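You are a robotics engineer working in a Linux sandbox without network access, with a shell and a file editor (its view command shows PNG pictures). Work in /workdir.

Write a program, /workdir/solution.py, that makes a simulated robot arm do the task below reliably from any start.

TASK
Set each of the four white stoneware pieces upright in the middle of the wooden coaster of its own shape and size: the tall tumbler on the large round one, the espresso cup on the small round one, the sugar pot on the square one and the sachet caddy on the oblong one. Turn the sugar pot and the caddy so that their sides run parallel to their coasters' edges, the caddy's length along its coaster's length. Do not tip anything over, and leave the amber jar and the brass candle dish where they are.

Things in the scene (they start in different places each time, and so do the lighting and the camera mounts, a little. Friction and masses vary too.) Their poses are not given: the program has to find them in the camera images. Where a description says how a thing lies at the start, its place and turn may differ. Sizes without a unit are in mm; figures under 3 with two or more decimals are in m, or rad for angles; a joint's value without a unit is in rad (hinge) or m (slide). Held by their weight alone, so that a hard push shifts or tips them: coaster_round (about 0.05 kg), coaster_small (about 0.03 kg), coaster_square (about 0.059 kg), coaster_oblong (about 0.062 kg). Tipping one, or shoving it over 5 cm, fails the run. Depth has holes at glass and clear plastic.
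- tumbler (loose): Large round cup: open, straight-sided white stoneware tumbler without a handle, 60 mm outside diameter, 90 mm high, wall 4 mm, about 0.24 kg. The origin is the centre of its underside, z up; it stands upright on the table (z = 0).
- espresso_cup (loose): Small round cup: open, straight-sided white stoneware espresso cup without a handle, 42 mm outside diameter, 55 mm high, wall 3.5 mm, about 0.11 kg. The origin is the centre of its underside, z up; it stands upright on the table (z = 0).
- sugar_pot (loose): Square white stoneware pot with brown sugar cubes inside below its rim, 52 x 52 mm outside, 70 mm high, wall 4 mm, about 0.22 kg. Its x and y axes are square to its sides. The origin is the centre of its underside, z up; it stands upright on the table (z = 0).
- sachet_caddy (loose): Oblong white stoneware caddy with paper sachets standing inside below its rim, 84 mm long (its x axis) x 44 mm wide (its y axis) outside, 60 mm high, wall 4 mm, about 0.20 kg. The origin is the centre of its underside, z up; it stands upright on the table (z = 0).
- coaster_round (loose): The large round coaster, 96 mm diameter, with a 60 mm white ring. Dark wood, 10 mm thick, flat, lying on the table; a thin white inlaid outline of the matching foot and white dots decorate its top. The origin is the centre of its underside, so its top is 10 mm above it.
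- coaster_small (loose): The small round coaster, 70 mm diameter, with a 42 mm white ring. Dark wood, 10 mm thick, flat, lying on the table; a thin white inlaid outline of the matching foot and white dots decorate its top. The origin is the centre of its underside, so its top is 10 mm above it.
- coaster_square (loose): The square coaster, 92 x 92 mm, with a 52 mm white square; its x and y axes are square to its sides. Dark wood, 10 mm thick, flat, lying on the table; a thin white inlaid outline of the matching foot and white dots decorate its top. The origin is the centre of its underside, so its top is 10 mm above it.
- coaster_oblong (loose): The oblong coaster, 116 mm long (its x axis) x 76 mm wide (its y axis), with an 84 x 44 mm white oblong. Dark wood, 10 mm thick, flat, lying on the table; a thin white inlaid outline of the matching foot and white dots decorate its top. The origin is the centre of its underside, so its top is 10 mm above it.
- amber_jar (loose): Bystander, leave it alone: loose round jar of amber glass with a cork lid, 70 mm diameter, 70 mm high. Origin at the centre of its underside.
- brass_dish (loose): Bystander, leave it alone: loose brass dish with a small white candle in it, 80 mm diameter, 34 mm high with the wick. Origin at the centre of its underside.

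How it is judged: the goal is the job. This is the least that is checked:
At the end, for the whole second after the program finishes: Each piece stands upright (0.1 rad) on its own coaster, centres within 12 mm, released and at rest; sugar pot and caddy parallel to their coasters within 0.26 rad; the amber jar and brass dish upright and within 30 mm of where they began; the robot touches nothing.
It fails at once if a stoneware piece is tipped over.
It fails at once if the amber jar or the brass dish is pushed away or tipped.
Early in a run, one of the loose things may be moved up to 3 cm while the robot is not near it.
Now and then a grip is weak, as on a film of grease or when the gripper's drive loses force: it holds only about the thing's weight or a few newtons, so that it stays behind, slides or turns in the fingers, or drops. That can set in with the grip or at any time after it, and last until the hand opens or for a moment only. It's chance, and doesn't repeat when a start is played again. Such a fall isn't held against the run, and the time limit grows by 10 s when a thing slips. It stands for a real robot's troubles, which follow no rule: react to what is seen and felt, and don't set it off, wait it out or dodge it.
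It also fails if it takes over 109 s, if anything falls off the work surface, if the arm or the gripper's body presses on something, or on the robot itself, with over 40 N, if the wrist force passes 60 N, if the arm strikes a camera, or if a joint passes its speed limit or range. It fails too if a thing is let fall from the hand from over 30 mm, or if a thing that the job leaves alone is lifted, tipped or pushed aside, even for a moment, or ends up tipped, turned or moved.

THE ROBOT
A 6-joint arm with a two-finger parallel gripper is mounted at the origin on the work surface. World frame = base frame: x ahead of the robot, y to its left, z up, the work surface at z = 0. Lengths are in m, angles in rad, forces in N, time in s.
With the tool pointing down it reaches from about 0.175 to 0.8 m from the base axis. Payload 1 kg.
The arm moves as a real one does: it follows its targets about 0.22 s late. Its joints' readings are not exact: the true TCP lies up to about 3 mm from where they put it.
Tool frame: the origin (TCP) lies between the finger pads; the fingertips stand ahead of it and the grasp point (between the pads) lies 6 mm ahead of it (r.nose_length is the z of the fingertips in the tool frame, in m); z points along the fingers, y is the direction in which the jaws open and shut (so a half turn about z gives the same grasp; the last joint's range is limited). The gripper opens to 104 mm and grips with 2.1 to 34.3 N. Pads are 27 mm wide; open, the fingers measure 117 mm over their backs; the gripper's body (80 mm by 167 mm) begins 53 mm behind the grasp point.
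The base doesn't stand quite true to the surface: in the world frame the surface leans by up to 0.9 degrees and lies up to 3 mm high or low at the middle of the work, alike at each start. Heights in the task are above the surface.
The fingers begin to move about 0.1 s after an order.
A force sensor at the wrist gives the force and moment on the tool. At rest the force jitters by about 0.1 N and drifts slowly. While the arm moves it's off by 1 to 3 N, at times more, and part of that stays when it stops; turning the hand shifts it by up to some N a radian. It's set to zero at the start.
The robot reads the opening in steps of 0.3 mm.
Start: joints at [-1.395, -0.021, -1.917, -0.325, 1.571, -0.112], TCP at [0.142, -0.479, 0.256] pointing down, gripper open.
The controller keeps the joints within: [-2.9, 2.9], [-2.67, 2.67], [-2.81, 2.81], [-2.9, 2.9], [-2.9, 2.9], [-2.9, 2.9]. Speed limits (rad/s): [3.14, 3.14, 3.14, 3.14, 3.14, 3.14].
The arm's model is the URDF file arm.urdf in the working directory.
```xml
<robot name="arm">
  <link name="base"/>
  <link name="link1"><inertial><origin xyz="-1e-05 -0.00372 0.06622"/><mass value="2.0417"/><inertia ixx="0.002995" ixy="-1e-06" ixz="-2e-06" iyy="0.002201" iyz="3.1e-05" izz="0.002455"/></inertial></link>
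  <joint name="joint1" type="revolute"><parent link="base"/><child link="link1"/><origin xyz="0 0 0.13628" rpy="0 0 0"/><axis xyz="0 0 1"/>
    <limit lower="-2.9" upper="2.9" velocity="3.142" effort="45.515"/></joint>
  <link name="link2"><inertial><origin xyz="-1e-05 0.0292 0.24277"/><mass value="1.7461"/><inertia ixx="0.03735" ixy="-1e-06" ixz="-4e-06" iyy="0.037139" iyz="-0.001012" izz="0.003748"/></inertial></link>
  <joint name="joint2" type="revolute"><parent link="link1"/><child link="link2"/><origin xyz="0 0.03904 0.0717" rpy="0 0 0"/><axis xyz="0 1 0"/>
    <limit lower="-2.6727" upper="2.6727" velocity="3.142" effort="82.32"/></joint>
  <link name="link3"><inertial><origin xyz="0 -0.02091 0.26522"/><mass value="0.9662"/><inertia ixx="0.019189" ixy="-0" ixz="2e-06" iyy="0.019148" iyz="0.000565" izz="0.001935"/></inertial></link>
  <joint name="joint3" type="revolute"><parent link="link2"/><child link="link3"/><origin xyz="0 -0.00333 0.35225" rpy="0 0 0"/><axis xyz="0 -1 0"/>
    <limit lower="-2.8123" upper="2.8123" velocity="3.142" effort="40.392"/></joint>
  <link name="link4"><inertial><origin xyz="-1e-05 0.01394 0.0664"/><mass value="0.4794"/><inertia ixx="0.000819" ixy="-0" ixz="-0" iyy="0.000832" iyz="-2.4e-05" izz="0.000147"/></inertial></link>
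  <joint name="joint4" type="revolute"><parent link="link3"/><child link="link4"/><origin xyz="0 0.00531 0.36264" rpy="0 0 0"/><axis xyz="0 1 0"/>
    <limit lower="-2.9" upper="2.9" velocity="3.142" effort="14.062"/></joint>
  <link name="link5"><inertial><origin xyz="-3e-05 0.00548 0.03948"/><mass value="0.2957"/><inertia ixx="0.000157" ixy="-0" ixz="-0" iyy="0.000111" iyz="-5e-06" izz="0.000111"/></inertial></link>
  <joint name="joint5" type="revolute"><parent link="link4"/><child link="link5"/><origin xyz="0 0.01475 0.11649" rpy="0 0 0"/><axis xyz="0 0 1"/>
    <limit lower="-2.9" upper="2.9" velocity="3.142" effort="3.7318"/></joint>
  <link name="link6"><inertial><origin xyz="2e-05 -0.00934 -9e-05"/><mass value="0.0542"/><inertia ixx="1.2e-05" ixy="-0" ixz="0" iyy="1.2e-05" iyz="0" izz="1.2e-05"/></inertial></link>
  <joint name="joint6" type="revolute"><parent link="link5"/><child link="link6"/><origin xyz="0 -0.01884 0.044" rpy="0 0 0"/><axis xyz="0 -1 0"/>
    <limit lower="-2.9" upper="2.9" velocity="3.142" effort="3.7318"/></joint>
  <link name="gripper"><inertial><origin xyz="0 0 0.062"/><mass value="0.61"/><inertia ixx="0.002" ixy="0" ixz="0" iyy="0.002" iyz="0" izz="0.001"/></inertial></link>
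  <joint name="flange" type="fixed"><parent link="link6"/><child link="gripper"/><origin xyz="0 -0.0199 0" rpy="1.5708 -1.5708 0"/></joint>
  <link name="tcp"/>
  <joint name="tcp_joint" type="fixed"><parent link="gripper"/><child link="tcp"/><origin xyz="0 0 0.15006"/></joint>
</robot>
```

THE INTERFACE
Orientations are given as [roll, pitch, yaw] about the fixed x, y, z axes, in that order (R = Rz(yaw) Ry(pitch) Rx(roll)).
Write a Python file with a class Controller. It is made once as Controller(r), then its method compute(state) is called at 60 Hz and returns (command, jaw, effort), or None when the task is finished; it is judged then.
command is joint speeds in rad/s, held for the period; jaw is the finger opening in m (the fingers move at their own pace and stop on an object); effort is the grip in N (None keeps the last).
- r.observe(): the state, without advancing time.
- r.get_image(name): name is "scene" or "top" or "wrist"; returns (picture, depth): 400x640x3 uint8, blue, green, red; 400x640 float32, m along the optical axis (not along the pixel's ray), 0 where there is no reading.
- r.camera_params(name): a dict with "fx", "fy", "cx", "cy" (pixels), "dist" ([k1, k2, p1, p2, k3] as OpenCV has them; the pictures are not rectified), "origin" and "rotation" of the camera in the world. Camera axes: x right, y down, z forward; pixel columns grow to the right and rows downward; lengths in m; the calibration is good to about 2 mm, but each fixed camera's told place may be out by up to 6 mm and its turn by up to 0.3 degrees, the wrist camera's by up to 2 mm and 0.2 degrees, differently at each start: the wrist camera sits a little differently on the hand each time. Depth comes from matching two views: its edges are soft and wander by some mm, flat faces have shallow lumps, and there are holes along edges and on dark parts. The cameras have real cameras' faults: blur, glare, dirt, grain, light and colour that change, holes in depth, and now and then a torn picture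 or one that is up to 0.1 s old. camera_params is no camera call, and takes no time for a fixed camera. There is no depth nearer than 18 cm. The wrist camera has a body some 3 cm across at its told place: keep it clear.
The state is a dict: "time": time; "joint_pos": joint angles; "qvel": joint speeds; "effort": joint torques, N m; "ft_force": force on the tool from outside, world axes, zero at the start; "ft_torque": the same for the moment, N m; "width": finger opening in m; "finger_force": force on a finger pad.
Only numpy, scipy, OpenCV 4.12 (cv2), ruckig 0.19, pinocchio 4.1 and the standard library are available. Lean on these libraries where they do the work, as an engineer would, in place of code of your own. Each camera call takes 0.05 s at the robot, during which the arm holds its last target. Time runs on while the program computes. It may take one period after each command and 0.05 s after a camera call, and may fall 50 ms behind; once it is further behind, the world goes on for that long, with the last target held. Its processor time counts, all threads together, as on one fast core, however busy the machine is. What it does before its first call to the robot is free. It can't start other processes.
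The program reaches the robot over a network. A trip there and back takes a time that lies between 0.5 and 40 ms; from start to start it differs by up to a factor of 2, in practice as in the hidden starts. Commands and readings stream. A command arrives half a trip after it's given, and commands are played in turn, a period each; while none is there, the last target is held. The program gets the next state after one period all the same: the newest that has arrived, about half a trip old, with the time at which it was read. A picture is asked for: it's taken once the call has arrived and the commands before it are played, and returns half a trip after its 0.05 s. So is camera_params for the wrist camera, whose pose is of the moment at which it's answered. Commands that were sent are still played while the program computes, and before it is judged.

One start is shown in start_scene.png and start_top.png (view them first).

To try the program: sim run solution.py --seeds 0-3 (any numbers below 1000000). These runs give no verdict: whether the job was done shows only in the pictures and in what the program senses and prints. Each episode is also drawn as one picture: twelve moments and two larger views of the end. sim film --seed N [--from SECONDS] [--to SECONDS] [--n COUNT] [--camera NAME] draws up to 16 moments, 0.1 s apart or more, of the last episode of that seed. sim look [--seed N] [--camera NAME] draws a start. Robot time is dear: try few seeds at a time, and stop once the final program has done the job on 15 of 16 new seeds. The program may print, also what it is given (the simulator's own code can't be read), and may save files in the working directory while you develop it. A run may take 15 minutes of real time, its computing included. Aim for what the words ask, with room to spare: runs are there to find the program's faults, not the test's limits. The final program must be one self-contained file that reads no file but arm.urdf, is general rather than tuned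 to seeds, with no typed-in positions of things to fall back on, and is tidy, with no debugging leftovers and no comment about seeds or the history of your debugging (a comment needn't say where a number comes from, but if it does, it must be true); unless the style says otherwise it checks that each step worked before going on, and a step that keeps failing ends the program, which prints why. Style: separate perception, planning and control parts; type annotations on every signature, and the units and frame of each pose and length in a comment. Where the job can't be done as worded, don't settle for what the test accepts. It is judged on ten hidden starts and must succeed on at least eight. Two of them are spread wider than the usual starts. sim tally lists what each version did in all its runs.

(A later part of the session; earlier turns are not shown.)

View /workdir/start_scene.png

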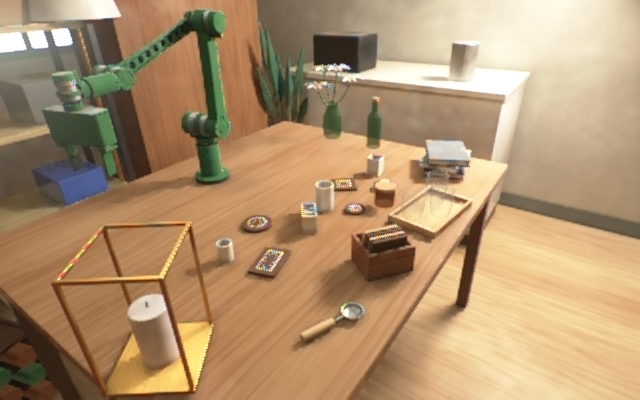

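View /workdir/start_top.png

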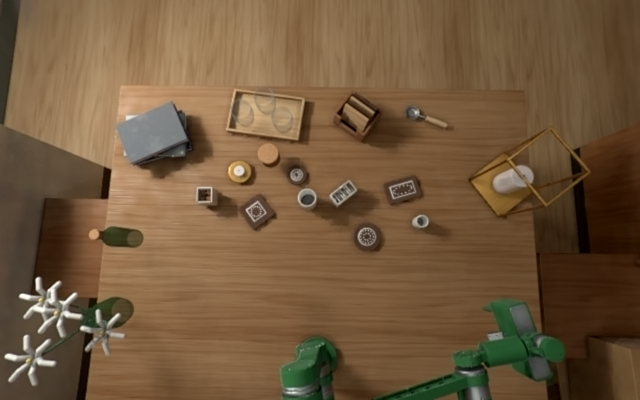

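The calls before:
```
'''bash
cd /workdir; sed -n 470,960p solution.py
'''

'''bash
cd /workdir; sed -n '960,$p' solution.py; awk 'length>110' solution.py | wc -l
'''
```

```text
    down, across = np.gradient(grey)
    return down ** 2 / (down ** 2 + across ** 2 + 0.02 ** 2)


class GripWatch:
    """Tells from wrist pictures whether the held piece has moved in the fingers.

    The camera rides on the hand, so the piece's rim keeps its place in the picture. Between the
    jaws the piece can only slide or swing in ways that move the rim up or down the picture.
    """

    SEARCH = 25  # pixels up and down
    MAX_SHIFT = 3  # pixels; a slide of 1 mm makes 1 to 2
    MIN_LIKENESS = 0.3

    def __init__(self, picture: Array, rim: Array) -> None:
        """rim (2, 2; column, row) holds the ends of the stretch of rim nearest to the camera."""
        left, right = np.sort(rim[:, 0]).astype(int)
        row = int(rim[:, 1].mean())
        self.window = np.s_[row - 12 - self.SEARCH:min(row + 50 + self.SEARCH, len(picture) - 15), left:right]
        self.template = level_edges(picture[self.window])[self.SEARCH:-self.SEARCH].copy()

    def moved(self, picture: Array) -> bool:
        """Whether the rim is no longer where it was. The template follows the changing light."""
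        edges = level_edges(picture[self.window])
        likeness = cv2.matchTemplate(edges, self.template, cv2.TM_CCOEFF_NORMED)[:, 0]
        best = int(likeness.argmax())
        if abs(best - self.SEARCH) > self.MAX_SHIFT or likeness[best] < self.MIN_LIKENESS:
            return True
        self.template += 0.3 * (edges[best:best + len(self.template)] - self.template)
        return False


# ------------------------------------------------------------------------------------------------
# Planning
# ------------------------------------------------------------------------------------------------

JAW_GAP = 0.010  # m between each open finger and the piece
CARRY_CLEARANCE = 0.015  # m under the piece and the hand while carrying
COASTER_CLEARANCE = 0.008  # m; less, because a fall on a coaster's edge could tip the piece
REACH = (0.315, 0.79)  # m from the base axis, for the hand near the table
MAX_TWIST = 2.1  # rad between the hand's heading and the direction from the base to the hand
LATTICE_STRIDE = 2  # map cells
YAW_STEP = np.pi / 12  # rad
TURN_COST = 0.06  # m of travel per rad


@dataclass(frozen=True)
class Part:
    """A piece of the hand or its load, seen from above."""

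    outline: Thing  # hand frame: origin at the grasp point, x along the heading; base is its underside

    def cells(self, margin: float) -> Array:
        """Points (n, 2; m, hand frame) that fill the outline, grown by the margin (m)."""
        reach = self.outline.shape.radius + margin
        steps = np.linspace(-reach, reach, int(2 * reach / 0.004) + 2)
        xy = np.dstack(np.meshgrid(steps, steps)).reshape(-1, 2) + self.outline.xy
        return xy[self.outline.distance(xy) <= margin]

    def kernel(self, yaw: float, margin: float) -> Array:
        """The outline, grown by the margin (m) and turned by yaw (rad), as a MAP_CELL kernel."""
        half = int((np.linalg.norm(self.outline.xy) + self.outline.shape.radius + margin) / MAP_CELL) + 1
        xy = (np.moveaxis(np.indices((2 * half + 1, 2 * half + 1)), 0, -1) - half) * MAP_CELL
        return (self.outline.distance(turned(xy, -yaw)) <= margin).astype(np.uint8)


def hand_parts(opening: float) -> list[Part]:
    """The fingers at an opening (m), the gripper's body and the wrist camera."""
    def box(name: str, length: float, width: float, x: float, underside: float) -> Part:
        return Part(Thing(Shape(name, length, width, 0.0, False), np.array([x, 0.0]), 0.0, underside))

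    return [box("fingers", 0.032, opening + 0.020, 0.0, -FINGERTIP),
            box("body", 0.080, 0.167, 0.0, 0.053),
            box("camera", 0.070, 0.050, 0.075, 0.105)]


def needed_height(heights: Array, parts: list[Part], poses: Array, margin: float) -> Array:
    """Height (m) of the grasp point at which the parts would just touch something.

    poses is (n, 3): x, y, yaw in the table frame. The parts are grown sideways by the margin (m).
    """
    needed = np.full(len(poses), -np.inf)
    for part in parts:
        cells = part.cells(margin)
        placed = np.array([pose[:2] + turned(cells, pose[2]) for pose in poses])
        needed = np.maximum(needed, heights[cell_of(placed, MAP_CELL)].max(axis=1) - part.outline.base)
    return needed


def resampled(path: Array, spacing: float, turn_weight: float) -> Array:
    """A polyline whose last column is a yaw, at even steps (m); a rad counts as turn_weight m."""
    weights = np.r_[np.ones(path.shape[1] - 1), turn_weight]
    along = np.r_[0, np.cumsum(np.linalg.norm(np.diff(path, axis=0) * weights, axis=1))]
    steps = np.linspace(0, along[-1], int(along[-1] / spacing) + 2)
    return np.column_stack([np.interp(steps, along, column) for column in path.T])


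def nearest_index(path: Array, pose: Array) -> int:
    """Which of the hand poses (n, 4) is nearest to a hand pose."""
    return int(np.linalg.norm((path - pose) * [1, 1, 1, TURN_COST], axis=1).argmin())


def rounded(path: Array, radius: float) -> Array:
    """A polyline of hand poses with its corners rounded over about radius (m)."""
    spacing = 0.002
    dense = resampled(path, spacing, TURN_COST)
    pad = int(4 * radius / spacing) + 1
    padded = np.pad(dense, ((pad, pad), (0, 0)), mode="reflect", reflect_type="odd")
    return ndimage.gaussian_filter1d(padded, radius / spacing, axis=0)[pad:-pad]


def greatest_reach(z: float) -> float:
    """How far (m) from the base axis the hand goes at the height z (m), the elbow still bent."""
    wrist_offset, arm_length, wrist_above_shoulder = 0.116, 0.690, z + 0.012
    return wrist_offset + float(np.sqrt(arm_length ** 2 - wrist_above_shoulder ** 2))


def plan_transit(heights: Array, start: Array, goal: Array) -> Array:
    """Hand poses along an arc about the base, for the empty hand, clear of everything on the map."""
    share = np.linspace(0, 1, 30)[:, None]
    ends = np.array([[np.linalg.norm(p[:2]), bearing(p), p[2], p[3]] for p in (start, goal)])
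    ends[1, 0] = min(ends[1, 0], greatest_reach(goal[2]))
    radius, angle, z, yaw = (ends[0] + share * (ends[1] - ends[0])).T
    path = np.c_[radius * np.cos(angle), radius * np.sin(angle), z, yaw]
    needed = needed_height(heights, hand_parts(MAX_OPENING), path[:, [0, 1, 3]], 0.02) + 0.02
    if np.all(needed <= z):
        return path
    path[:, 2] = np.maximum(z, needed.max())
    return rounded(np.vstack([start, path]), 0.008)


@dataclass(frozen=True)
class Grip:
    """A way to hold a piece."""

    piece: Shape
    height: float  # m, grasp point above the piece's underside
    crosswise: bool  # the jaws close along the piece's x axis
    gap: float  # m between each open finger and the piece
    slant: float  # m by which the piece may be wider between the jaws because it leans

    @property
    def span(self) -> float:
        """The opening (m) when the piece is held."""
        return self.piece.length if self.crosswise else self.piece.width

    @property
    def opening(self) -> float:
        """The opening (m) for coming and going."""
        return min(self.span + self.slant + 2 * self.gap, MAX_OPENING)

    @property
    def load(self) -> Part:
        """The held piece."""
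        return Part(Thing(self.piece, np.zeros(2), np.pi / 2 * self.crosswise, -self.height))

    @property
    def near_rim(self) -> Array:
        """Ends (2, 3; m, tool frame) of a stretch along the rim on the wrist camera's side."""
        x = (self.piece.width if self.crosswise else self.piece.length) / 2
        return np.array([[x, side * 0.38 * self.span, GRASP_POINT + self.height - self.piece.height] for side in (-1, 1)])

    def headings(self, thing: Thing) -> Array:
        """The hand's headings (rad, table frame) that suit the piece or its coaster."""
        if self.piece.is_round:
            yaws = np.arange(-24, 25) * YAW_STEP
        else:
            first = wrap(thing.yaw + np.pi / 2 * self.crosswise, self.piece.symmetry)
            yaws = first + np.arange(-4, 5) * self.piece.symmetry
        return yaws[np.abs(yaws - bearing(thing.xy)) < MAX_TWIST - YAW_STEP]


@dataclass(frozen=True)
class Transfer:
    """How one piece gets to its coaster."""

    grip: Grip
    path: Array  # (n, 4) hand poses from above the piece's place to above the coaster
    recoil: float  # m along tool x that a piece held leaning will move when it is let go

    @property
    def drop(self) -> float:
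        """The greatest height (m) of the piece's underside over the table on the way."""
        return float(self.path[:, 2].max()) - self.grip.height


def grips(piece: Thing) -> Iterator[Grip]:
    """The ways to hold a piece, best first: deep in the fingers, and across its narrow side."""
    shape = piece.shape
    for gap in (JAW_GAP, JAW_GAP / 2):
        for depth in (min(0.6 * shape.height, 0.045), 0.020):
            for crosswise in (False,) if shape.length == shape.width else (False, True):
                yield Grip(shape, shape.height - depth + FINGERTIP, crosswise, gap, depth * np.sin(piece.lean))


def stance_costs(heights: Array, grip: Grip, thing: Thing, base: float) -> dict[float, float]:
    """Cost (m of travel) by heading (rad) for the open hand around a piece at the thing's place.

    base (m) is the height of the piece's underside there. Headings without room are left out, and
    the jaws should close across the direction in which a piece leans.
    """
    yaws = grip.headings(thing)
    poses = np.c_[np.tile(thing.xy, (len(yaws), 1)), yaws]
    costs = {}
    for margin, cost in ((0.004, 1.2), (0.009, 0.5), (0.016, 0.15), (0.028, 0.0)):
        free = needed_height(heights, hand_parts(grip.opening), poses, margin) + 0.007 < base + grip.height
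        costs.update({yaw: cost + 0.03 * abs(yaw - bearing(thing.xy)) + 8 * thing.lean * abs(np.sin(yaw - thing.lean_to))
                      for yaw in yaws[free]})
    return costs


class Lattice:
    """Places and headings of the loaded hand. Travel is dear where it is high or near things."""

    def __init__(self, heights: Array, centres: Array, grip: Grip) -> None:
        self.xy = centres[::LATTICE_STRIDE, ::LATTICE_STRIDE]  # m, table frame
        self.yaws = np.arange(-14, 15) * YAW_STEP  # rad, table frame
        parts = hand_parts(grip.span)[:2] + [grip.load]
        millimetres = np.clip(heights * 1000, 0, 255).astype(np.uint8)
        half_turn = []
        for yaw in np.arange(round(np.pi / YAW_STEP)) * YAW_STEP:
            under = [cv2.dilate(millimetres, part.kernel(yaw, 0.011))[::LATTICE_STRIDE, ::LATTICE_STRIDE]
                     for part in parts]
            lift = np.max([top / 1000 - part.outline.base for top, part in zip(under, parts)], 0) - grip.height
            nearby = 25 * cv2.dilate(lift, disc(3)) + 15 * cv2.dilate(lift, disc(7))
            half_turn.append(1 + 200 * lift + 4 * (lift > 0.004) + 30 * (lift > 0.020) + nearby)
        self.cost = np.array(half_turn)[np.rint(self.yaws / YAW_STEP).astype(int) % len(half_turn)]
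        radius = np.linalg.norm(self.xy, axis=-1)
        angle = bearing(self.xy)
        in_reach = (radius > REACH[0]) & (radius < REACH[1]) & (np.abs(angle) < np.pi / 2)
        self.cost[:, (radius < REACH[0] + 0.025) | (radius > REACH[1] - 0.025)] += 2
        self.cost[~(in_reach & (np.abs(self.yaws[:, None, None] - angle) < MAX_TWIST))] = np.inf

    def node(self, poses: Array) -> Array:
        """Numbers of the nodes nearest to poses (..., 3: x, y in m, yaw in rad; table frame)."""
        place = np.rint((poses[..., :2] - self.xy[0, 0]) / (LATTICE_STRIDE * MAP_CELL)).astype(int)
        layer = np.rint((poses[..., 2] - self.yaws[0]) / YAW_STEP).astype(int)
        return np.ravel_multi_index((layer, place[..., 0], place[..., 1]), self.cost.shape, mode="clip")

    def route(self, start: Array, starts: dict[float, float], goal: Array, goals: dict[float, float]) -> Array:
        """The cheapest polyline (n, 3: x, y, yaw) between two places, given each end's stance costs."""
        cost = self.cost.ravel()
        nodes = np.flatnonzero(np.isfinite(cost))
        rows, columns = self.cost.shape[1:]
        pitch = LATTICE_STRIDE * MAP_CELL
        moves = [(dx * columns + dy, pitch * np.hypot(dx, dy)) for dx, dy in ((0, 1), (1, 0), (1, 1), (1, -1))]
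        edges = []
        for offset, length in moves + [(rows * columns, TURN_COST * YAW_STEP)]:
            tails = nodes[nodes + offset < len(cost)]
            tails = tails[np.isfinite(cost[tails + offset])]
            edges.append((tails, tails + offset, length * (cost[tails] + cost[tails + offset]) / 2))
        source = len(cost)
        entries = {int(self.node(np.r_[start, yaw])): yaw for yaw in starts}
        edges.append((np.full(len(entries), source), list(entries), [100 + starts[yaw] for yaw in entries.values()]))
        tails, heads, weights = (np.concatenate(column) for column in zip(*edges))
        graph = sparse.csr_matrix((weights, (tails, heads)), shape=(source + 1, source + 1))
        totals, previous = dijkstra(graph, directed=False, indices=source, return_predecessors=True)
        goal_yaw = min(goals, key=lambda yaw: totals[self.node(np.r_[goal, yaw])] + goals[yaw])
        visited = [int(self.node(np.r_[goal, goal_yaw]))]
        if not np.isfinite(totals[visited[0]]):
            raise StepFailed("the piece or its coaster is out of reach")
        while previous[visited[-1]] != source:
            visited.append(previous[visited[-1]])
        layer, row, column = np.unravel_index(visited[::-1], self.cost.shape)
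        between = np.c_[self.xy[row, column], self.yaws[layer]][1:-1]
        return self._straightened(np.vstack([np.r_[start, entries[visited[-1]]], between, np.r_[goal, goal_yaw]]))

    def _line_cost(self, start: Array, end: Array) -> float:
        """Cost (m of travel) of the straight line between two poses (x, y, yaw)."""
        length = np.linalg.norm((end - start) * [1, 1, TURN_COST])
        return length * self.cost.ravel()[self.node(np.linspace(start, end, int(length / 0.004) + 2))].mean()

    def _straightened(self, path: Array) -> Array:
        """The polyline without the corners that can be cut at no cost."""
        totals = np.r_[0, np.cumsum([self._line_cost(a, b) for a, b in zip(path, path[1:])])]
        kept = [0]
        while (here := kept[-1]) < len(path) - 1:
            kept.append(next((i for i in range(len(path) - 1, here + 1, -1)
                              if self._line_cost(path[here], path[i]) <= totals[i] - totals[here] + 0.01), here + 1))
        return path[kept]


def plan_transfer(scene: Scene, shape: Shape, heading: float | None = None) -> Transfer:
    """Choose a grip and a low path for a piece; a grasp near heading (rad) is preferred."""
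    piece, coaster = scene.things[shape], scene.things[COASTER_OF[shape]]
    heights = scene.obstacles(without=shape)
    for grip in grips(piece):
        starts = stance_costs(heights, grip, piece, piece.base)
        goals = stance_costs(heights, grip, coaster, COASTER_HEIGHT)
        if starts and goals:
            break
    else:
        raise StepFailed("there is no room for the hand at the piece or at its coaster")
    if heading is not None:
        starts = {yaw: cost + 0.1 * abs(yaw - heading) for yaw, cost in starts.items()}
    corners = Lattice(heights, scene.centres, grip).route(piece.xy, starts, coaster.xy, goals)
    track = resampled(rounded(corners, 0.010), 0.005, TURN_COST)
    lift = needed_height(heights, hand_parts(grip.span) + [grip.load], track, 0.006) - grip.height
    lift = np.maximum(lift + np.where(lift < 1.5 * COASTER_HEIGHT, COASTER_CLEARANCE, CARRY_CLEARANCE), CARRY_CLEARANCE)
    lift = ndimage.uniform_filter1d(ndimage.maximum_filter1d(lift, 7, mode="nearest"), 5, mode="nearest")
    z = grip.height + lift + piece.lean * shape.radius / 2
    recoil = -grip.height * np.sin(piece.lean) * np.cos(corners[0, 2] - piece.lean_to)
    return Transfer(grip, rounded(np.c_[track[:, :2], z, track[:, 2]], 0.004), recoil)


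def plan_set_down(scene: Scene, transfer: Transfer, pose: Array) -> tuple[Array, float]:
    """The way along the path from a hand pose to the nearest place where the piece would stand flat.

    Returns the hand poses (n, 4) and the height (m, table frame) of what it would stand on.
    """
    grip, path = transfer.grip, transfer.path
    heights, track = scene.obstacles(without=grip.piece), path[:, [0, 1, 3]]
    from_edge = scene.things[COASTER_OF[grip.piece]].distance(path[:, :2])
    floor = np.where(from_edge < -0.012, COASTER_HEIGHT, 0.0)
    fits = ((needed_height(heights, [grip.load], track, 0.002) < floor + grip.height + 0.005)
            & (needed_height(heights, hand_parts(grip.opening), track, 0.002) < floor + grip.height - 0.004))
    fits[[0, -1]] = True
    here = nearest_index(path, pose)
    if from_edge[here] > 0:  # a piece that has sunk must not be pushed against its coaster's edge
        fits[1:] &= floor[1:] == 0
    there = min(np.flatnonzero(fits), key=lambda index: abs(index - here))
    way = path[here:there + 1] if there >= here else path[there:here + 1][::-1]
    return way, float(floor[there])


# ------------------------------------------------------------------------------------------------
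# Control
# ------------------------------------------------------------------------------------------------

PERIOD = 1 / 60  # s
MAX_JOINT_SPEED = 2.6  # rad/s
JOINT_MARGIN = 0.03  # rad
GRIP_FORCE = 25.0  # N
BUMP_FORCE = 15.0  # N
TOUCH_FORCE = 3.0  # N


@dataclass(frozen=True)
class Pace:
    """Limits on a move."""

    speed: float  # m/s
    acceleration: float  # m/s^2
    turn_rate: float  # rad/s of the first and the last joint


TRANSIT = Pace(0.70, 2.2, 2.0)
APPROACH = Pace(0.28, 1.2, 1.5)
CARRY = Pace(0.22, 0.7, 1.3)
GENTLE = Pace(0.09, 0.5, 0.8)
LOWERING = Pace(0.035, 0.3, 0.2)
FEELING = Pace(0.012, 0.2, 0.2)


class Arm:
    """Moves the hand along paths in the table frame and works the jaws."""

    def __init__(self) -> None:
        self.model = pin.buildModelFromUrdf("arm.urdf")
        self.data = self.model.createData()
        self.tcp = self.model.getFrameId("tcp")
        self.plane = np.zeros(3)  # the table's, see plane_height
        self.jaw = MAX_OPENING  # m
        self.states: deque[dict] = deque(maxlen=6)
        self.target = np.zeros(6)  # rad, the readings that the commands so far lead to
        self.offset = np.zeros(6)  # rad, the part of the target that is not the sum of the commands
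        self.offsets: list[Array] = []  # rad, samples of that offset
        self.pose = np.zeros(4)  # the commanded hand pose

    @property
    def state(self) -> dict:
        """The newest readings."""
        return self.states[-1]

    def force(self) -> Array:
        """Smoothed force (N, world axes) on the tool."""
        return np.mean([state["ft_force"] for state in list(self.states)[-3:]], axis=0)

    def tool(self, joints: Array) -> pin.SE3:
        """The tool frame in the world frame, at the joint angles (rad)."""
        pin.framesForwardKinematics(self.model, self.data, joints)
        return self.data.oMf[self.tcp].copy()

    def measured_pose(self) -> Array:
        """The hand pose according to the joints' readings."""
        return self.pose_at(self.state["joint_pos"])

    def pose_at(self, joints: Array) -> Array:
        """The hand pose at the joint angles (rad)."""
        tool = self.tool(joints)
        point = tool.act(np.array([0, 0, GRASP_POINT]))
        yaw = bearing(point) + wrap(bearing(tool.rotation[:, 0]) - bearing(point), 2 * np.pi)
        return np.r_[point[:2], point[2] - plane_height(self.plane, point[:2]), yaw]

    def outline(self) -> Array:
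        """Points (n, 2; m, world x and y) along the arm from the base to the TCP."""
        tool = self.tool(self.state["joint_pos"])
        joints = np.array([frame.translation for frame in self.data.oMi] + [tool.translation])
        return np.linspace(joints[:-1, :2], joints[1:, :2], 20).reshape(-1, 2)

    def synchronise(self, plane: Array) -> None:
        """Adopt the table's plane, and tie the target to the readings; the arm must be at rest.

        Friction stops the joints a little off their target, so the median of all rests is used.
        """
        self.offsets.append(self.state["joint_pos"] - self.target + self.offset)
        offset = np.median(self.offsets, axis=0)
        self.target, self.offset, self.plane = self.target + offset - self.offset, offset, plane
        self.pose = self.pose_at(self.target)

    def _step_to(self, pose: Array) -> Steps:
        """Take the target to a nearby hand pose: in one period, if the joints are fast enough."""
        lean = pin.exp3(np.array([self.plane[1], -self.plane[0], 0]))
        rotation = lean @ pin.rpy.rpyToMatrix(np.pi, 0, pose[3])
        point = np.r_[pose[:2], pose[2] + plane_height(self.plane, pose[:2])] - GRASP_POINT * rotation[:, 2]
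        joints = self.target.copy()
        for _ in range(3):
            tool = self.tool(joints)
            error = np.r_[point - tool.translation, pin.log3(rotation @ tool.rotation.T)]
            jacobian = pin.computeFrameJacobian(self.model, self.data, joints, self.tcp, pin.LOCAL_WORLD_ALIGNED)
            joints += np.linalg.solve(jacobian.T @ jacobian + 1e-5 * np.eye(6), jacobian.T @ error)
        if np.linalg.norm(error) > 0.003 or np.any(np.abs(joints) > self.model.upperPositionLimit - JOINT_MARGIN):
            raise StepFailed("the hand cannot reach a pose on its way")
        change = joints - self.target
        periods = int(np.abs(change).max() / MAX_JOINT_SPEED / PERIOD) + 1
        self.target, self.pose = joints, pose
        for _ in range(periods):
            yield change / periods / PERIOD

    def follow(self, path: Array, pace: Pace, stop: Callable[[], bool] | None = None) -> Steps:
        """Go along hand poses (n, 4). Returns False if stop() cut the move short."""
        path = np.vstack([self.pose, path])
        turns = np.abs(np.diff([path[:, 3] - bearing(path), bearing(path)])).max(axis=0)
        lengths = np.linalg.norm(np.diff(path[:, :3], axis=0), axis=1)
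        along = np.r_[0, np.cumsum(np.maximum(lengths, turns * pace.speed / pace.turn_rate))]
        limits = ruckig.InputParameter(1)
        limits.target_position = [along[-1]]
        limits.max_velocity, limits.max_acceleration = [pace.speed], [pace.acceleration]
        limits.max_jerk = [pace.acceleration / 0.1]
        profile = ruckig.Trajectory(1)
        ruckig.Ruckig(1).calculate(limits, profile)
        force = self.force()
        for time in np.arange(PERIOD, profile.duration + PERIOD, PERIOD):
            if stop is not None and stop():
                return False
            if np.linalg.norm(self.force() - force) > BUMP_FORCE:
                yield from self.back_off()
                raise StepFailed("the hand bumped into something")
            distance = profile.at_time(min(time, profile.duration))[0][0]
            yield from self._step_to(np.array([np.interp(distance, along, column) for column in path.T]))
        return True

    def move_to_height(self, z: float, pace: Pace, stop: Callable[[], bool] | None = None) -> Steps:
        """Go straight up or down to z (m, table frame). Returns False if stop() cut it short."""
        return (yield from self.follow(np.r_[self.pose[:2], z, self.pose[3]], pace, stop))

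    def back_off(self) -> Steps:
        """Bring the target, which runs ahead of the arm, back to where the arm is now."""
        for pose in np.linspace(self.pose, self.measured_pose(), 4)[1:]:
            yield from self._step_to(pose)

    def wait(self, duration: float) -> Steps:
        """Hold the target for a duration (s)."""
        for _ in range(round(duration / PERIOD)):
            yield np.zeros(6)

    def settle(self) -> Steps:
        """Wait for the arm to catch up with its target and come to rest."""
        yield from self.wait(0.25)
        for _ in range(round(0.8 / PERIOD)):
            if np.abs(self.state["joint_pos"] - self.states[0]["joint_pos"]).max() < 0.0012:
                return
            yield np.zeros(6)

    def lower_to_touch(self, z: float) -> Steps:
        """Lower the hand until its load is borne, as expected at z (m, table frame). True if felt."""
        unloaded = self.force()[2]

        def touching() -> bool:
            return self.force()[2] - unloaded > TOUCH_FORCE

        if (yield from self.move_to_height(min(z + 0.004, self.pose[2]), LOWERING, touching)):
            if (yield from self.move_to_height(z - 0.006, FEELING, touching)):
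                yield from self.wait(0.3)
        felt = touching()
        yield from self.back_off()
        return felt

    def move_jaws(self, opening: float, speed: float) -> Steps:
        """Move the jaws to an opening (m) at a speed (m/s), and wait until they stand still."""
```

```text
        """Move the jaws to an opening (m) at a speed (m/s), and wait until they stand still."""
        start = self.state["width"]
        for self.jaw in np.linspace(start, opening, int(abs(opening - start) / speed / PERIOD) + 2)[1:]:
            yield np.zeros(6)
        yield from self.wait(0.2)
        for _ in range(round(0.6 / PERIOD)):
            if np.ptp([state["width"] for state in self.states]) < 0.0005:
                return
            yield np.zeros(6)


# ------------------------------------------------------------------------------------------------
# The task
# ------------------------------------------------------------------------------------------------

SURVEY_HEIGHT = 0.35  # m, table frame
SURVEY_STOPS = ((0.58, -0.72), (0.60, -0.24), (0.60, 0.24), (0.58, 0.72),  # radius m, bearing rad
                (0.44, 0.95), (0.44, 0.32), (0.44, -0.32), (0.44, -0.95),
                (0.69, -0.48), (0.69, 0.00), (0.69, 0.48))
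FULL_SWEEP = 4  # stops that are made even if everything has been found
LOOK_HEIGHT = 0.18  # m, table frame
SEATED_OFFSET = 0.006  # m
SEATED_TURN = 0.10  # rad
MAX_MOVES = 4  # of one piece in a row
MAX_SETBACKS = 2  # times in all that a piece may be put off until later
WATCH_PERIODS = 15  # between pictures of the carried piece
UNSETTLED = 15.0  # s; what was last seen before this may have been moved since
LAST_INSPECTION = 90.0  # s; after this there is no time left to put anything right


class Controller:
    """Runs the task, one period per call of compute."""

    def __init__(self, r: Any) -> None:
        self.robot = r
        self.arm = Arm()
        self.scene: Scene
        self.mount: WristMount
        self.steps = self._run()

    def compute(self, state: dict) -> tuple[Array, float, float] | None:
        """Joint speeds (rad/s), jaw opening (m) and grip (N), or None at the end."""
        self.arm.states.append(state)
        speeds = next(self.steps, None)
        return None if speeds is None else (speeds, float(self.arm.jaw), GRIP_FORCE)

    def _report(self, message: str) -> None:
        print(f"{self.arm.state['time']:5.1f} s  {message}")

    def _run(self) -> Steps:
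        try:
            self._overview()
            yield from self._survey()
            order = yield from self._seat_all()
            for shape in order[:-1]:
                if self.arm.state["time"] < LAST_INSPECTION:
                    yield from self._seat(shape, self._easy_heading(self.scene.things[shape].xy))
            self._report("done: all four pieces were seen on their coasters")
        except StepFailed as why:
            self._report(f"giving up: {why}")

    # Looking

    def _overview(self) -> None:
        """Map the table with the top camera; the arm must be at rest."""
        depth = np.median([self.robot.get_image("top")[1] for _ in range(3)], axis=0)
        top, wrist = self.robot.camera_params("top"), self.robot.camera_params("wrist")
        self.scene = Scene(depth, top, self.arm.outline())
        self.mount = WristMount(Lens(wrist, depth.shape), wrist, self.arm.tool(self.arm.state["joint_pos"]))
        self.arm.synchronise(self.scene.plane)

    def _wrist_view(self) -> View:
        """A view from the wrist camera; the arm must be at rest."""
        depth = self.robot.get_image("wrist")[1]
        params = self.robot.camera_params("wrist")
        if self.arm.state["width"] < 0.002:
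            self.mount.calibrate(depth)
        return View(depth, self.mount.lens, self.mount.corrected(params))

    def _hover(self, xy: Array, z: float, yaw: float) -> Steps:
        """Bring the empty hand to rest over xy (m, table frame), at z (m) or as low as is safe."""
        yield from self.arm.follow(plan_transit(self.scene.obstacles(), self.arm.pose, np.r_[xy, z, yaw]), TRANSIT)
        yield from self.arm.settle()

    def _survey(self) -> Steps:
        """Sweep the table with the wrist camera until every piece and coaster is found."""
        self.arm.jaw = 0.0
        for stops, (radius, angle) in enumerate(SURVEY_STOPS, 1):
            yield from self._hover(turned(np.array([radius, 0]), angle), SURVEY_HEIGHT, angle)
            view = self._wrist_view()
            self.scene.update(view, self.arm.state["time"])
            self.scene.refine_plane(view)
            yield from self.arm.wait(PERIOD)
            self.arm.synchronise(self.scene.plane)
            missing = [shape.name for shape in PIECES + COASTERS if shape not in self.scene.things]
            if stops >= FULL_SWEEP and not missing:
                return
        raise StepFailed("not found: " + ", ".join(missing))

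    def _locate(self, shape: Shape) -> Steps:
        """Measure a thing under the empty hand. True once two pictures agree on its place."""
        sightings: list[Thing] = []
        for _ in range(4):
            found = self.scene.update(self._wrist_view(), self.arm.state["time"], shape)
            yield from self.arm.wait(PERIOD)
            if shape in found:
                if any(np.linalg.norm(found[shape].xy - other.xy) < 0.0015 for other in sightings):
                    self.arm.synchronise(self.scene.plane)
                    return True
                sightings.append(found[shape])
        return False

    def _look_at(self, shape: Shape, yaw: float) -> Steps:
        """Hover over a thing with the heading yaw (rad) and measure it, searching wider if need be."""
        self.arm.jaw = MAX_OPENING
        for z in (LOOK_HEIGHT, LOOK_HEIGHT + 0.03, SURVEY_HEIGHT, LOOK_HEIGHT):
            yield from self._hover(self.scene.things[shape].xy, z, yaw)
            found = yield from self._locate(shape)
            if found and z < SURVEY_HEIGHT and np.linalg.norm(self.scene.things[shape].xy - self.arm.pose[:2]) < 0.07:
                return
        raise StepFailed(f"the {shape.name} is not to be seen standing upright")

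    def _look_along(self, transfer: Transfer, since: float) -> Steps:
        """Look at what stands beside a path, away from the piece, if unseen since a time (s)."""
        unchecked = self.scene.unchecked_since(since)
        unchecked = unchecked[np.linalg.norm(unchecked - transfer.path[0, :2], axis=1) > 0.12]
        for pose in transfer.path[::-10]:
            if np.any(np.linalg.norm(unchecked - pose[:2], axis=1) < transfer.grip.piece.radius + 0.045):
                yield from self._hover(pose[:2], LOOK_HEIGHT + 0.06, self._easy_heading(pose[:2]))
                self.scene.update(self._wrist_view(), self.arm.state["time"])
                return

    def _easy_heading(self, xy: Array) -> float:
        """A heading (rad) for looking at xy (m, table frame) that takes little turning of the hand."""
        return float(bearing(xy) + np.clip(self.arm.pose[3] - bearing(self.arm.pose), -1.0, 1.0))

    # Choosing and checking

    def _choose(self, waiting: list[Shape]) -> Transfer:
        """The transfer of the first piece that has a low path, or else the least high one."""
        options, reasons = [], []
        for shape in waiting:
            try:
                options.append(plan_transfer(self.scene, shape))
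            except StepFailed as why:
                reasons.append(f"{shape.name}: {why}")
                continue
            if options[-1].drop < 0.03:
                break
        if not options:
            raise StepFailed("; ".join(reasons))
        return min(options, key=lambda transfer: transfer.drop)

    def _seat_all(self) -> Steps:
        """Seat the pieces, low ones first, and return the order in which they were seated."""
        waiting, seated, setbacks = list(PIECES), [], 0
        while waiting:
            transfer = self._choose(waiting)
            shape = transfer.grip.piece
            waiting.remove(shape)
            try:
                since = min(self.arm.state["time"], UNSETTLED)
                yield from self._look_at(COASTER_OF[shape], transfer.path[-1, 3])
                yield from self._look_along(transfer, since)
                yield from self._seat(shape, transfer.path[0, 3])
                seated.append(shape)
            except StepFailed as why:
                setbacks += 1
                if setbacks > MAX_SETBACKS:
                    raise
                self._report(f"{shape.name}: put off until later: {why}")
                waiting.append(shape)
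        return seated

    def _seat(self, shape: Shape, yaw: float) -> Steps:
        """Look at a piece with the heading yaw (rad), and move it until it is seen on its coaster."""
        for moves in range(MAX_MOVES + 1):
            yield from self._look_at(shape, yaw)
            piece, coaster = self.scene.things[shape], self.scene.things[COASTER_OF[shape]]
            offset = np.linalg.norm(piece.xy - coaster.xy)
            turn = 0.0 if shape.is_round else abs(wrap(piece.yaw - coaster.yaw, shape.symmetry))
            if offset < SEATED_OFFSET and turn < SEATED_TURN and piece.base > 0 and piece.lean < UPRIGHT:
                self._report(f"{shape.name}: on its coaster, {offset * 1000:.1f} mm and {turn:.2f} rad off")
                return
            if moves < MAX_MOVES:
                yield from self._move(plan_transfer(self.scene, shape, self.arm.pose[3]))
                yaw = self.arm.pose[3]
        raise StepFailed(f"the {shape.name} is not on its coaster after {MAX_MOVES} tries")

    # Moving a piece

    def _move(self, transfer: Transfer) -> Steps:
        """Carry out a transfer. If it goes wrong, the piece is set down where that is safe."""
        grip = transfer.grip
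        try:
            yield from self._grasp(transfer)
            watch = GripWatch(self.robot.get_image("wrist")[0],
                              self.mount.lens.project(self.mount.in_camera(grip.near_rim)))
            yield from self._carry(transfer, watch)
            yield from self._place(transfer, watch)
        except StepFailed as why:
            self._report(f"{grip.piece.name}: {why}")
            yield from self._set_down(transfer)
        yield from self.arm.move_jaws(grip.opening, 0.10)
        self.scene.things[grip.piece] = replace(self.scene.things[grip.piece], xy=self.arm.pose[:2])
        yield from self.arm.move_to_height(LOOK_HEIGHT, APPROACH)

    def _grasp(self, transfer: Transfer) -> Steps:
        """Come down around the piece and close the jaws on it."""
        grip, (x, y, _, yaw) = transfer.grip, transfer.path[0]
        self.arm.jaw = grip.opening
        above = plan_transit(self.scene.obstacles(), self.arm.pose, np.array([x, y, self.arm.pose[2], yaw]))
        down = [[x, y, above[-1, 2] - 0.03, yaw], [x, y, self.scene.things[grip.piece].base + grip.height, yaw]]
        yield from self.arm.follow(rounded(np.vstack([above, down]), 0.006), APPROACH)
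        yield from self.arm.settle()
        yield from self.arm.move_jaws(grip.span - 0.012, 0.10)
        self.arm.jaw = 0.0
        yield from self.arm.wait(0.15)
        self.scene.forget(grip.piece)
        if not self._grip_feels_firm(grip):
            raise StepFailed("the jaws did not close on it firmly")

    def _grip_feels_firm(self, grip: Grip) -> bool:
        """Whether the jaws press, and at the piece's width."""
        state = self.arm.state
        return -0.004 < state["width"] - grip.span < 0.004 + grip.slant and state["finger_force"] > GRIP_FORCE / 3

    def _check_grip(self, grip: Grip, watch: GripWatch) -> None:
        """Fail if the grip has given; a picture that says so must be borne out by another."""
        if not self._grip_feels_firm(grip):
            raise StepFailed("the grip gave")
        if all(watch.moved(self.robot.get_image("wrist")[0]) for _ in range(2)):
            raise StepFailed("it slipped in the fingers")

    def _convey(self, path: Array, pace: Pace, grip: Grip, watch: GripWatch) -> Steps:
        """Take the piece along hand poses (n, 4), stopping at any sign of a slip."""
        periods = count(1)

        def alarm() -> bool:
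            picture_due = next(periods) % WATCH_PERIODS == 0
            return not self._grip_feels_firm(grip) or (picture_due and watch.moved(self.robot.get_image("wrist")[0]))

        while not (yield from self.arm.follow(path, pace, alarm)):
            yield from self.arm.settle()
            self._check_grip(grip, watch)
            path = path[nearest_index(path, self.arm.pose):]

    def _carry(self, transfer: Transfer, watch: GripWatch) -> Steps:
        """Lift the piece and take it over its coaster, slowly for the last stretch."""
        grip, path = transfer.grip, transfer.path
        coaster = self.scene.things[COASTER_OF[grip.piece]]
        entry = int(np.argmax(coaster.distance(path[:, :2]) < grip.piece.radius + 0.01))
        yield from self._convey(path[:1], GENTLE, grip, watch)
        yield from self.arm.wait(0.35)
        self._check_grip(grip, watch)
        yield from self._convey(path[:entry + 1], CARRY, grip, watch)
        yield from self._convey(path[entry:], GENTLE, grip, watch)
        yield from self.arm.settle()

    def _place(self, transfer: Transfer, watch: GripWatch) -> Steps:
        """Line the piece up with the coaster as it is seen now, and lower it until it stands."""
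        grip = transfer.grip
        self._check_grip(grip, watch)
        coaster = self.scene.things[COASTER_OF[grip.piece]]
        coaster = fit_coaster(self._wrist_view(), coaster, 0.3) or coaster
        self.scene.things[coaster.shape] = coaster
        yaw = self.arm.pose[3]
        if not grip.piece.is_round:
            yaw = min(grip.headings(coaster), key=lambda heading: abs(heading - self.arm.pose[3]))
        xy, z = coaster.xy - turned(np.array([transfer.recoil, 0]), yaw), COASTER_HEIGHT + grip.height
        stance = np.r_[xy, yaw][None]
        if needed_height(self.scene.obstacles(grip.piece), hand_parts(grip.opening), stance, 0.0)[0] > z - 0.003:
            raise StepFailed("there is no room for the hand where its coaster is now")
        yield from self._convey(np.r_[xy, self.arm.pose[2], yaw][None], GENTLE, grip, watch)
        if not (yield from self.arm.lower_to_touch(z)):
            self._report(f"{grip.piece.name}: its coaster was not felt")

    def _set_down(self, transfer: Transfer) -> Steps:
        """Put a piece that is still between the jaws down at the nearest safe place."""
        grip = transfer.grip
        lifted = self.arm.pose[2] > self.scene.things[grip.piece].base + grip.height + 0.002
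        if lifted and self.arm.jaw == 0 and self.arm.state["width"] > grip.span / 2:
            way, floor = plan_set_down(self.scene, transfer, self.arm.pose)
            if len(way) > 2:
                yield from self.arm.follow(way, GENTLE)
                yield from self.arm.settle()
            yield from self.arm.lower_to_touch(floor + grip.height)
23
```

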